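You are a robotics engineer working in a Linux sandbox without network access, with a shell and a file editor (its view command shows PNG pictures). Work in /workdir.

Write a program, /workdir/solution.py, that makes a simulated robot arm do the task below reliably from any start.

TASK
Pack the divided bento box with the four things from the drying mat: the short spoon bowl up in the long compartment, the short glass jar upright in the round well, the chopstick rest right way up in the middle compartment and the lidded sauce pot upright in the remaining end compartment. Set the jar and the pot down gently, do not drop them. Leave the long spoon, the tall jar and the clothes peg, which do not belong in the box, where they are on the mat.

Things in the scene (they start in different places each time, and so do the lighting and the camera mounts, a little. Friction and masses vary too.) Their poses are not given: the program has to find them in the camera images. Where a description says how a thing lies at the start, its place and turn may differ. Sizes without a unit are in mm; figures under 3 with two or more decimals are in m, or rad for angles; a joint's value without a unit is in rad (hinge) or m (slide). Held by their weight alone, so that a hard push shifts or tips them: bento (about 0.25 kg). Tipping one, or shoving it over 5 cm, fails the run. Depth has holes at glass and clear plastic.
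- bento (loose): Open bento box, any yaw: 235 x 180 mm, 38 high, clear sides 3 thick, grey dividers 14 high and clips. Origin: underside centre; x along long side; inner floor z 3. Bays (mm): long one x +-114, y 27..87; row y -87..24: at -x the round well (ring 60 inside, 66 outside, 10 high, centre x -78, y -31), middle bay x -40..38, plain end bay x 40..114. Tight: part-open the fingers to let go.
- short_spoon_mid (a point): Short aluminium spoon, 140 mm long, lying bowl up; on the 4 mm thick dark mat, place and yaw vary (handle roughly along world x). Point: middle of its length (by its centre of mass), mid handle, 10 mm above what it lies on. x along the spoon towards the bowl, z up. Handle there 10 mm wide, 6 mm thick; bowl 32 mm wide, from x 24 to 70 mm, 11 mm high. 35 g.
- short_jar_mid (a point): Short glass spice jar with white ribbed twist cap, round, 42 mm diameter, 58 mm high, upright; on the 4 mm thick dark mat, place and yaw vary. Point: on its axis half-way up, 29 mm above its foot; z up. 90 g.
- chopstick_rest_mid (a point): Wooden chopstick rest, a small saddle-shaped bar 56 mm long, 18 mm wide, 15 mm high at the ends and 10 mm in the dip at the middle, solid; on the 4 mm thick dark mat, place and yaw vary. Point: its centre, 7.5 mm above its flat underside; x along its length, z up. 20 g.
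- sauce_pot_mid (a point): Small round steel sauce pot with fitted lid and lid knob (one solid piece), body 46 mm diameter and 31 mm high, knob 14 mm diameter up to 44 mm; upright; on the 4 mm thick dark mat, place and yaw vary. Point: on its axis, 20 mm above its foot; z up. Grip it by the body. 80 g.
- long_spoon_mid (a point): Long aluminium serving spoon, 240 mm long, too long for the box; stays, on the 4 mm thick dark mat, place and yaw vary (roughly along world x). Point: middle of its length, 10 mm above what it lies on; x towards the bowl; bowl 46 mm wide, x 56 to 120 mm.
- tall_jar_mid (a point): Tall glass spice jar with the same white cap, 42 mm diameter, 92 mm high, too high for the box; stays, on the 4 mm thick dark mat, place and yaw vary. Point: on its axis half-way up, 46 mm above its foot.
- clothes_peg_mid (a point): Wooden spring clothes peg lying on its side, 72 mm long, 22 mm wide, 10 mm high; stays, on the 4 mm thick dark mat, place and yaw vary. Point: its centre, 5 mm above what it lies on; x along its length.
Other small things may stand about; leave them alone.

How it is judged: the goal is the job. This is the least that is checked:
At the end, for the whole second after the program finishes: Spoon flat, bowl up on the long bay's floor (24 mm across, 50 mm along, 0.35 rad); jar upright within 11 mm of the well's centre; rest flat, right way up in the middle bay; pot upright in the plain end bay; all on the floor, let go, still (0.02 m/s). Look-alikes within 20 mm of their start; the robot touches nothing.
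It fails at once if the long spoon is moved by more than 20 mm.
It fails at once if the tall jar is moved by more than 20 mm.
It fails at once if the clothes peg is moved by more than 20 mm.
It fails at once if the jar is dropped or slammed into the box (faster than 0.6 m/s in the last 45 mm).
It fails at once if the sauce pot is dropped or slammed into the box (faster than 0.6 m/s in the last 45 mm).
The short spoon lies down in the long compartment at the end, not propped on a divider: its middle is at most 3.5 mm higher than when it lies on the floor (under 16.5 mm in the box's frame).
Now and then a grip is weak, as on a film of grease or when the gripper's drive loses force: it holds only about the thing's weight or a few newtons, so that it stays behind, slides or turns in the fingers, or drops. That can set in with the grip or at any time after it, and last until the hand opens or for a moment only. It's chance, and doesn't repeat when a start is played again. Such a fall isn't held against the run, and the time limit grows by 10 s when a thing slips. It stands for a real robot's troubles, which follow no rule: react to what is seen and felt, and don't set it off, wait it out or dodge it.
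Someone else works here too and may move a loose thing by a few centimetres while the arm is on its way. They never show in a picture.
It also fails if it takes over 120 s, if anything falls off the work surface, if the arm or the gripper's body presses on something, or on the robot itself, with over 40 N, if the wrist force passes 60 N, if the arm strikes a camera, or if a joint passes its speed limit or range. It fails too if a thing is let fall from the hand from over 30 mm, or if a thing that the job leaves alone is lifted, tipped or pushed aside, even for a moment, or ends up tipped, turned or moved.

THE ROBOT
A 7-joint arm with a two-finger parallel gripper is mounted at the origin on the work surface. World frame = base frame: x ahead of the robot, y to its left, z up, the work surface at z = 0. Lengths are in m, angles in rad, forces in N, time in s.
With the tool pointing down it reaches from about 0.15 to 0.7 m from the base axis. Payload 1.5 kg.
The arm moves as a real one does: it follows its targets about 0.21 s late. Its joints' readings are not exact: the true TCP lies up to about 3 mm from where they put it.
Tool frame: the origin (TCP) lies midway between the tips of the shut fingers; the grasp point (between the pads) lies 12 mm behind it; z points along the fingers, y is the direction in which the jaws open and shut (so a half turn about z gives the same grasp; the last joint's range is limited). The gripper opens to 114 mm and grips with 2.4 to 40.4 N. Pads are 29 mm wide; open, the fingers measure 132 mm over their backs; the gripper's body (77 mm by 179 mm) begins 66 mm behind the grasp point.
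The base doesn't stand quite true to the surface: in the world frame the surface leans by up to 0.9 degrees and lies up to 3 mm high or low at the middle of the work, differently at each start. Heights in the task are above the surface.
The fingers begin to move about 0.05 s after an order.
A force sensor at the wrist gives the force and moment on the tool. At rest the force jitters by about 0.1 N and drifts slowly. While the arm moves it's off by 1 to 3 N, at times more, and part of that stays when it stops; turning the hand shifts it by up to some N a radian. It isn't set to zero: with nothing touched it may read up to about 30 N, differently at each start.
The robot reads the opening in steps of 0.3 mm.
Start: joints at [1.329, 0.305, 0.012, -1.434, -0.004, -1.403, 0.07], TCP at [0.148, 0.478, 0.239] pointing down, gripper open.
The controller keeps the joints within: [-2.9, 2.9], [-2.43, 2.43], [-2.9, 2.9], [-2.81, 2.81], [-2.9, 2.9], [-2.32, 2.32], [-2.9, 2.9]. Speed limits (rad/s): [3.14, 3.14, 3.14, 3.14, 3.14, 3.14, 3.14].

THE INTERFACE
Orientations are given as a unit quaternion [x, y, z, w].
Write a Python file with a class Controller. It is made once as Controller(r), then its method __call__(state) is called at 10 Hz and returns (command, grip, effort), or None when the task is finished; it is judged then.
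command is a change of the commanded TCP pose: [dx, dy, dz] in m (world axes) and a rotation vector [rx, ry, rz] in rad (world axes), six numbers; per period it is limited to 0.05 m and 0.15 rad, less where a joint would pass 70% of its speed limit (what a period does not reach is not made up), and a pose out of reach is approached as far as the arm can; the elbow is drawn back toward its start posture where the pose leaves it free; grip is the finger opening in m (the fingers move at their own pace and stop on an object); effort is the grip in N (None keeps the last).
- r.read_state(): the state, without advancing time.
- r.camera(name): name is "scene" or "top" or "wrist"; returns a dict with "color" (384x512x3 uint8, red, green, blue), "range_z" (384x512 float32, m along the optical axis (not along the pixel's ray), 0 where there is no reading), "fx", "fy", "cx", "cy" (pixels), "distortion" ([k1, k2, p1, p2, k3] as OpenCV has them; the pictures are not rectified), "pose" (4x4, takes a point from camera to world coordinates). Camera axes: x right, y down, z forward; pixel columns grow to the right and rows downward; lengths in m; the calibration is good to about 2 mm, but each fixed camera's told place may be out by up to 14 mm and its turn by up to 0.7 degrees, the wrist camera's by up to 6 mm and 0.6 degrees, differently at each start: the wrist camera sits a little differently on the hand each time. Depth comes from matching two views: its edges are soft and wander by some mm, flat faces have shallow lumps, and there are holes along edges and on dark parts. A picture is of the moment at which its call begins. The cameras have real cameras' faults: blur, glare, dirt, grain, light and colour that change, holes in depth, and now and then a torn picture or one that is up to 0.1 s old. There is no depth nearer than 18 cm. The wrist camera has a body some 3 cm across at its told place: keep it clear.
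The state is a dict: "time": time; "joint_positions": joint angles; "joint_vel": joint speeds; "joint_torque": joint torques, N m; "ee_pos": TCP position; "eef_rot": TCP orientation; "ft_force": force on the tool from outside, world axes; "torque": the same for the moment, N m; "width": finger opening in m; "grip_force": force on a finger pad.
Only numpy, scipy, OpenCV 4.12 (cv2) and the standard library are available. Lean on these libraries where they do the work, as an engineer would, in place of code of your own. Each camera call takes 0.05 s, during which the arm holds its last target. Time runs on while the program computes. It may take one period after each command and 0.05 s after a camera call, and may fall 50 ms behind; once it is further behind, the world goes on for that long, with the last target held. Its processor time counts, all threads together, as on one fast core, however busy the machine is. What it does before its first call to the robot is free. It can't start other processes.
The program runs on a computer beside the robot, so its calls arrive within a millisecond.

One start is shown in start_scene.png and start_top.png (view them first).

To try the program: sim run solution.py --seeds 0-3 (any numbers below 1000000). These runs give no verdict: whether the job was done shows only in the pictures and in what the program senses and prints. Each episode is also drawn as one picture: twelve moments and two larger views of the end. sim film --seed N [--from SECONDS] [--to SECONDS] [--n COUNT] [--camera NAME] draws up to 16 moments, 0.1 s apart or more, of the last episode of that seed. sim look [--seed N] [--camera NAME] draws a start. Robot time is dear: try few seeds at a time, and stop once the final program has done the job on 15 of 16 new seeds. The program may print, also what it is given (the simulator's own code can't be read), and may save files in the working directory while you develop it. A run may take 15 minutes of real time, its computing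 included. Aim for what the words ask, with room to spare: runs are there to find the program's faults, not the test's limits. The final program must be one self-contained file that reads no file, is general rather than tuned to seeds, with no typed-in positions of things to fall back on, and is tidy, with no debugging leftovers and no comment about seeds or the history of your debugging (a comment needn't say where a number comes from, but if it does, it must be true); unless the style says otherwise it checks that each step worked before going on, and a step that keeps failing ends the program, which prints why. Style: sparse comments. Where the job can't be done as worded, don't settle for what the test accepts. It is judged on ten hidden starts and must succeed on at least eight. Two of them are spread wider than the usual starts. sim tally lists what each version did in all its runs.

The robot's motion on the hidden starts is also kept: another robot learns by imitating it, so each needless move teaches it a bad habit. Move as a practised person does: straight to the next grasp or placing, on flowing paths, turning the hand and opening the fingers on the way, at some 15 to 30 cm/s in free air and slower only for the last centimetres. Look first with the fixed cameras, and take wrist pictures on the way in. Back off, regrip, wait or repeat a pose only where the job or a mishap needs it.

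View /workdir/start_scene.png

View /workdir/start_top.png

```bash
cd /workdir; ls -la; sim --help; nproc; python3 -c "import sys,numpy,scipy,cv2;print(sys.version,numpy.__version__,scipy.__version__,cv2.__version__)"; python3 -c "import matplotlib"
```

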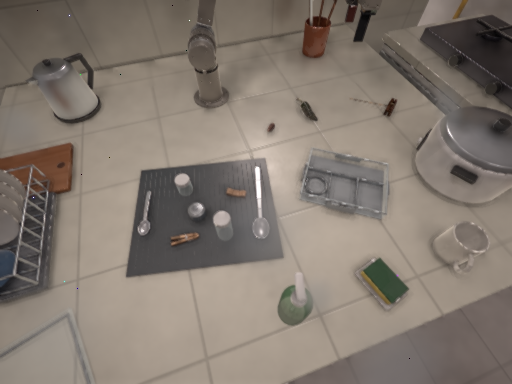

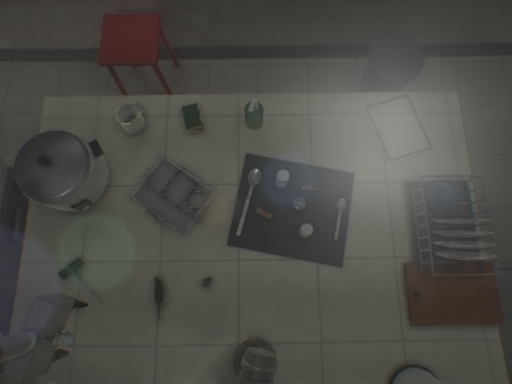

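```text
total 364
drwxr-xr-x  3 agent agent   4096 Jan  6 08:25 .
drwxr-xr-x 23 root  root    4096 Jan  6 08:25 ..
drwxr-xr-x  2 agent agent   4096 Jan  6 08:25 pics
-rw-r--r--  1 agent agent 191489 Jan  1  1970 start_scene.png
-rw-r--r--  1 agent agent 167930 Jan  1  1970 start_top.png
usage: sim [-h] {run,look,film,tally} ...

positional arguments:
  {run,look,film,tally}

options:
  -h, --help            show this help message and exit
4
3.13.15 (main, Aug  5 2026, 12:25:43) [GCC 15.3.0] 2.3.5 1.16.1 4.12.0
Traceback (most recent call last):
  File "<string>", line 1, in <module>
    import matplotlib
ModuleNotFoundError: No module named 'matplotlib'
```

```bash
cd /workdir; for c in run look film tally; do sim $c --help; done; ls pics
mkdir -p d
cat > probe.py <<'E'
import numpy as np, pickle, time, os
class Controller:
    def __init__(s,r):
        s.r=r
    def __call__(s,st):
        d={n:s.r.camera(n) for n in ("scene","top","wrist")}
        d['st']=st
        pickle.dump(d,open('d/p_%d.pkl'%time.time_ns(),'wb'))
        np.set_printoptions(precision=4,suppress=True)
        print(st)
        for n in ("scene","top","wrist"):
            print(n,{k:v for k,v in d[n].items() if k not in('color','range_z')})
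        return None
E
sim run probe.py --seeds 0-1; ls d pics
```

```text
usage: sim run [-h] [--seeds SEEDS] [--film] program

positional arguments:
  program

options:
  -h, --help     show this help message and exit
  --seeds SEEDS
  --film
usage: sim look [-h] [--seed SEED] [--camera CAMERA]

options:
  -h, --help       show this help message and exit
  --seed SEED
  --camera CAMERA
usage: sim film [-h] [--seed SEED] [--from START] [--to STOP] [--n N]
                [--camera CAMERA]

options:
  -h, --help       show this help message and exit
  --seed SEED
  --from START
  --to STOP
  --n N
  --camera CAMERA
usage: sim tally [-h] [program]

positional arguments:
  program

options:
  -h, --help  show this help message and exit
seed 0: ran (1.45 s)
  peaks (forces smoothed over 0.04 s; joint_speed as a share of its limit): {'wrist_N': 0.05, 'joint_speed': 0.0}
  printed:
    {'time': 0.0, 'joint_positions': array([ 1.3307,  0.3049,  0.0146, -1.4388,  0.0013, -1.3999,  0.0693]), 'joint_vel': array([-0.0018, -0.0012, -0.0015,  0.0002, -0.    ,  0.0039,  0.0011]), 'joint_torque': array([ -0.1126, -20.0345,  -0.6537,   8.2732,  -0.4307,  -0.0367,
             0.0044]), 'ee_pos': array([0.1438, 0.4779, 0.2365]), 'eef_rot': array([ 0.8036,  0.5952, -0.0026, -0.0015]), 'ft_force': array([  7.1602,  14.0351, -23.5262]), 'torque': array([ 0.3542, -0.4394, -0.156 ]), 'grip_force': 0.0, 'width': 0.11416299999999999}
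    scene {'fx': 262.3644444444445, 'fy': 262.3644444444445, 'cx': 255.5, 'cy': 191.5, 'distortion': array([-0.0058,  0.0002,  0.    ,  0.    ,  0.    ]), 'pose': array([[ 0.2865,  0.8311, -0.4767,  0.8683],
           [ 0.9579, -0.2405,  0.1566, -0.1089],
           [ 0.0155, -0.5015, -0.865 ,  0.702 ],
           [ 0.    ,  0.    ,  0.    ,  1.    ]])}
    top {'fx': 341.26933333333335, 'fy': 341.26933333333335, 'cx': 255.5, 'cy': 191.5, 'distortion': array([-0.05,  0.06,  0.  ,  0.  ,  0.  ]), 'pose': array([[-0.0309, -0.9774,  0.2091,  0.2965],
           [-0.9995,  0.0325,  0.0044, -0.0124],
           [-0.0111, -0.2088, -0.9779,  1.1828],
           [ 0.    ,  0.    ,  0.    ,  1.    ]])}
    wrist {'fx': 349.09866666666665, 'fy': 350.1333333333333, 'cx': 255.5, 'cy': 191.5, 'distortion': array([-0.0778,  0.055 ,  0.    ,  0.    ,  0.    ]), 'pose': array([[ 0.9566, -0.2804, -0.0787,  0.1887],
           [-0.2912, -0.9268, -0.2373,  0.5387],
           [-0.0064,  0.2499, -0.9682,  0.4006],
           [ 0.    ,  0.    ,  0.    ,  1.    ]])}
seed 1: ran (1.45 s)
  peaks (forces smoothed over 0.04 s; joint_speed as a share of its limit): {'wrist_N': 0.21, 'joint_speed': 0.0}
  printed:
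    {'time': 0.0, 'joint_positions': array([ 1.331 ,  0.3049,  0.0146, -1.4387,  0.0011, -1.3999,  0.0702]), 'joint_vel': array([-0.0042, -0.    , -0.002 ,  0.0024, -0.0183, -0.0013, -0.0072]), 'joint_torque': array([ -0.2381, -19.8351,  -0.5894,   8.2927,  -0.3581,  -0.0116,
             0.0043]), 'ee_pos': array([0.1437, 0.478 , 0.2365]), 'eef_rot': array([ 0.8037,  0.595 , -0.0025, -0.0014]), 'ft_force': array([  2.1655, -13.1853,  -6.0613]), 'torque': array([-0.1493,  0.038 , -0.1504]), 'grip_force': 0.0, 'width': 0.11416299999999999}
    scene {'fx': 262.3644444444445, 'fy': 262.3644444444445, 'cx': 255.5, 'cy': 191.5, 'distortion': array([-0.0058,  0.0002,  0.    ,  0.    ,  0.    ]), 'pose': array([[ 0.3538,  0.7895, -0.5014,  0.8825],
           [ 0.9353, -0.296 ,  0.1939, -0.1216],
           [ 0.0047, -0.5376, -0.8432,  0.6498],
           [ 0.    ,  0.    ,  0.    ,  1.    ]])}
    top {'fx': 341.26933333333335, 'fy': 341.26933333333335, 'cx': 255.5, 'cy': 191.5, 'distortion': array([-0.05,  0.06,  0.  ,  0.  ,  0.  ]), 'pose': array([[-0.0396, -0.9778,  0.2056,  0.2836],
           [-0.9991,  0.0415,  0.0051,  0.012 ],
           [-0.0135, -0.2052, -0.9786,  1.1979],
           [ 0.    ,  0.    ,  0.    ,  1.    ]])}
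    wrist {'fx': 349.09866666666665, 'fy': 350.1333333333333, 'cx': 255.5, 'cy': 191.5, 'distortion': array([-0.0778,  0.055 ,  0.    ,  0.    ,  0.    ]), 'pose': array([[ 0.9565, -0.2809, -0.0789,  0.1886],
           [-0.2917, -0.9266, -0.2373,  0.5388],
           [-0.0065,  0.25  , -0.9682,  0.4006],
           [ 0.    ,  0.    ,  0.    ,  1.    ]])}
2 run
d:
p_1799223970252279797.pkl
p_1799223970282177783.pkl

pics:
```

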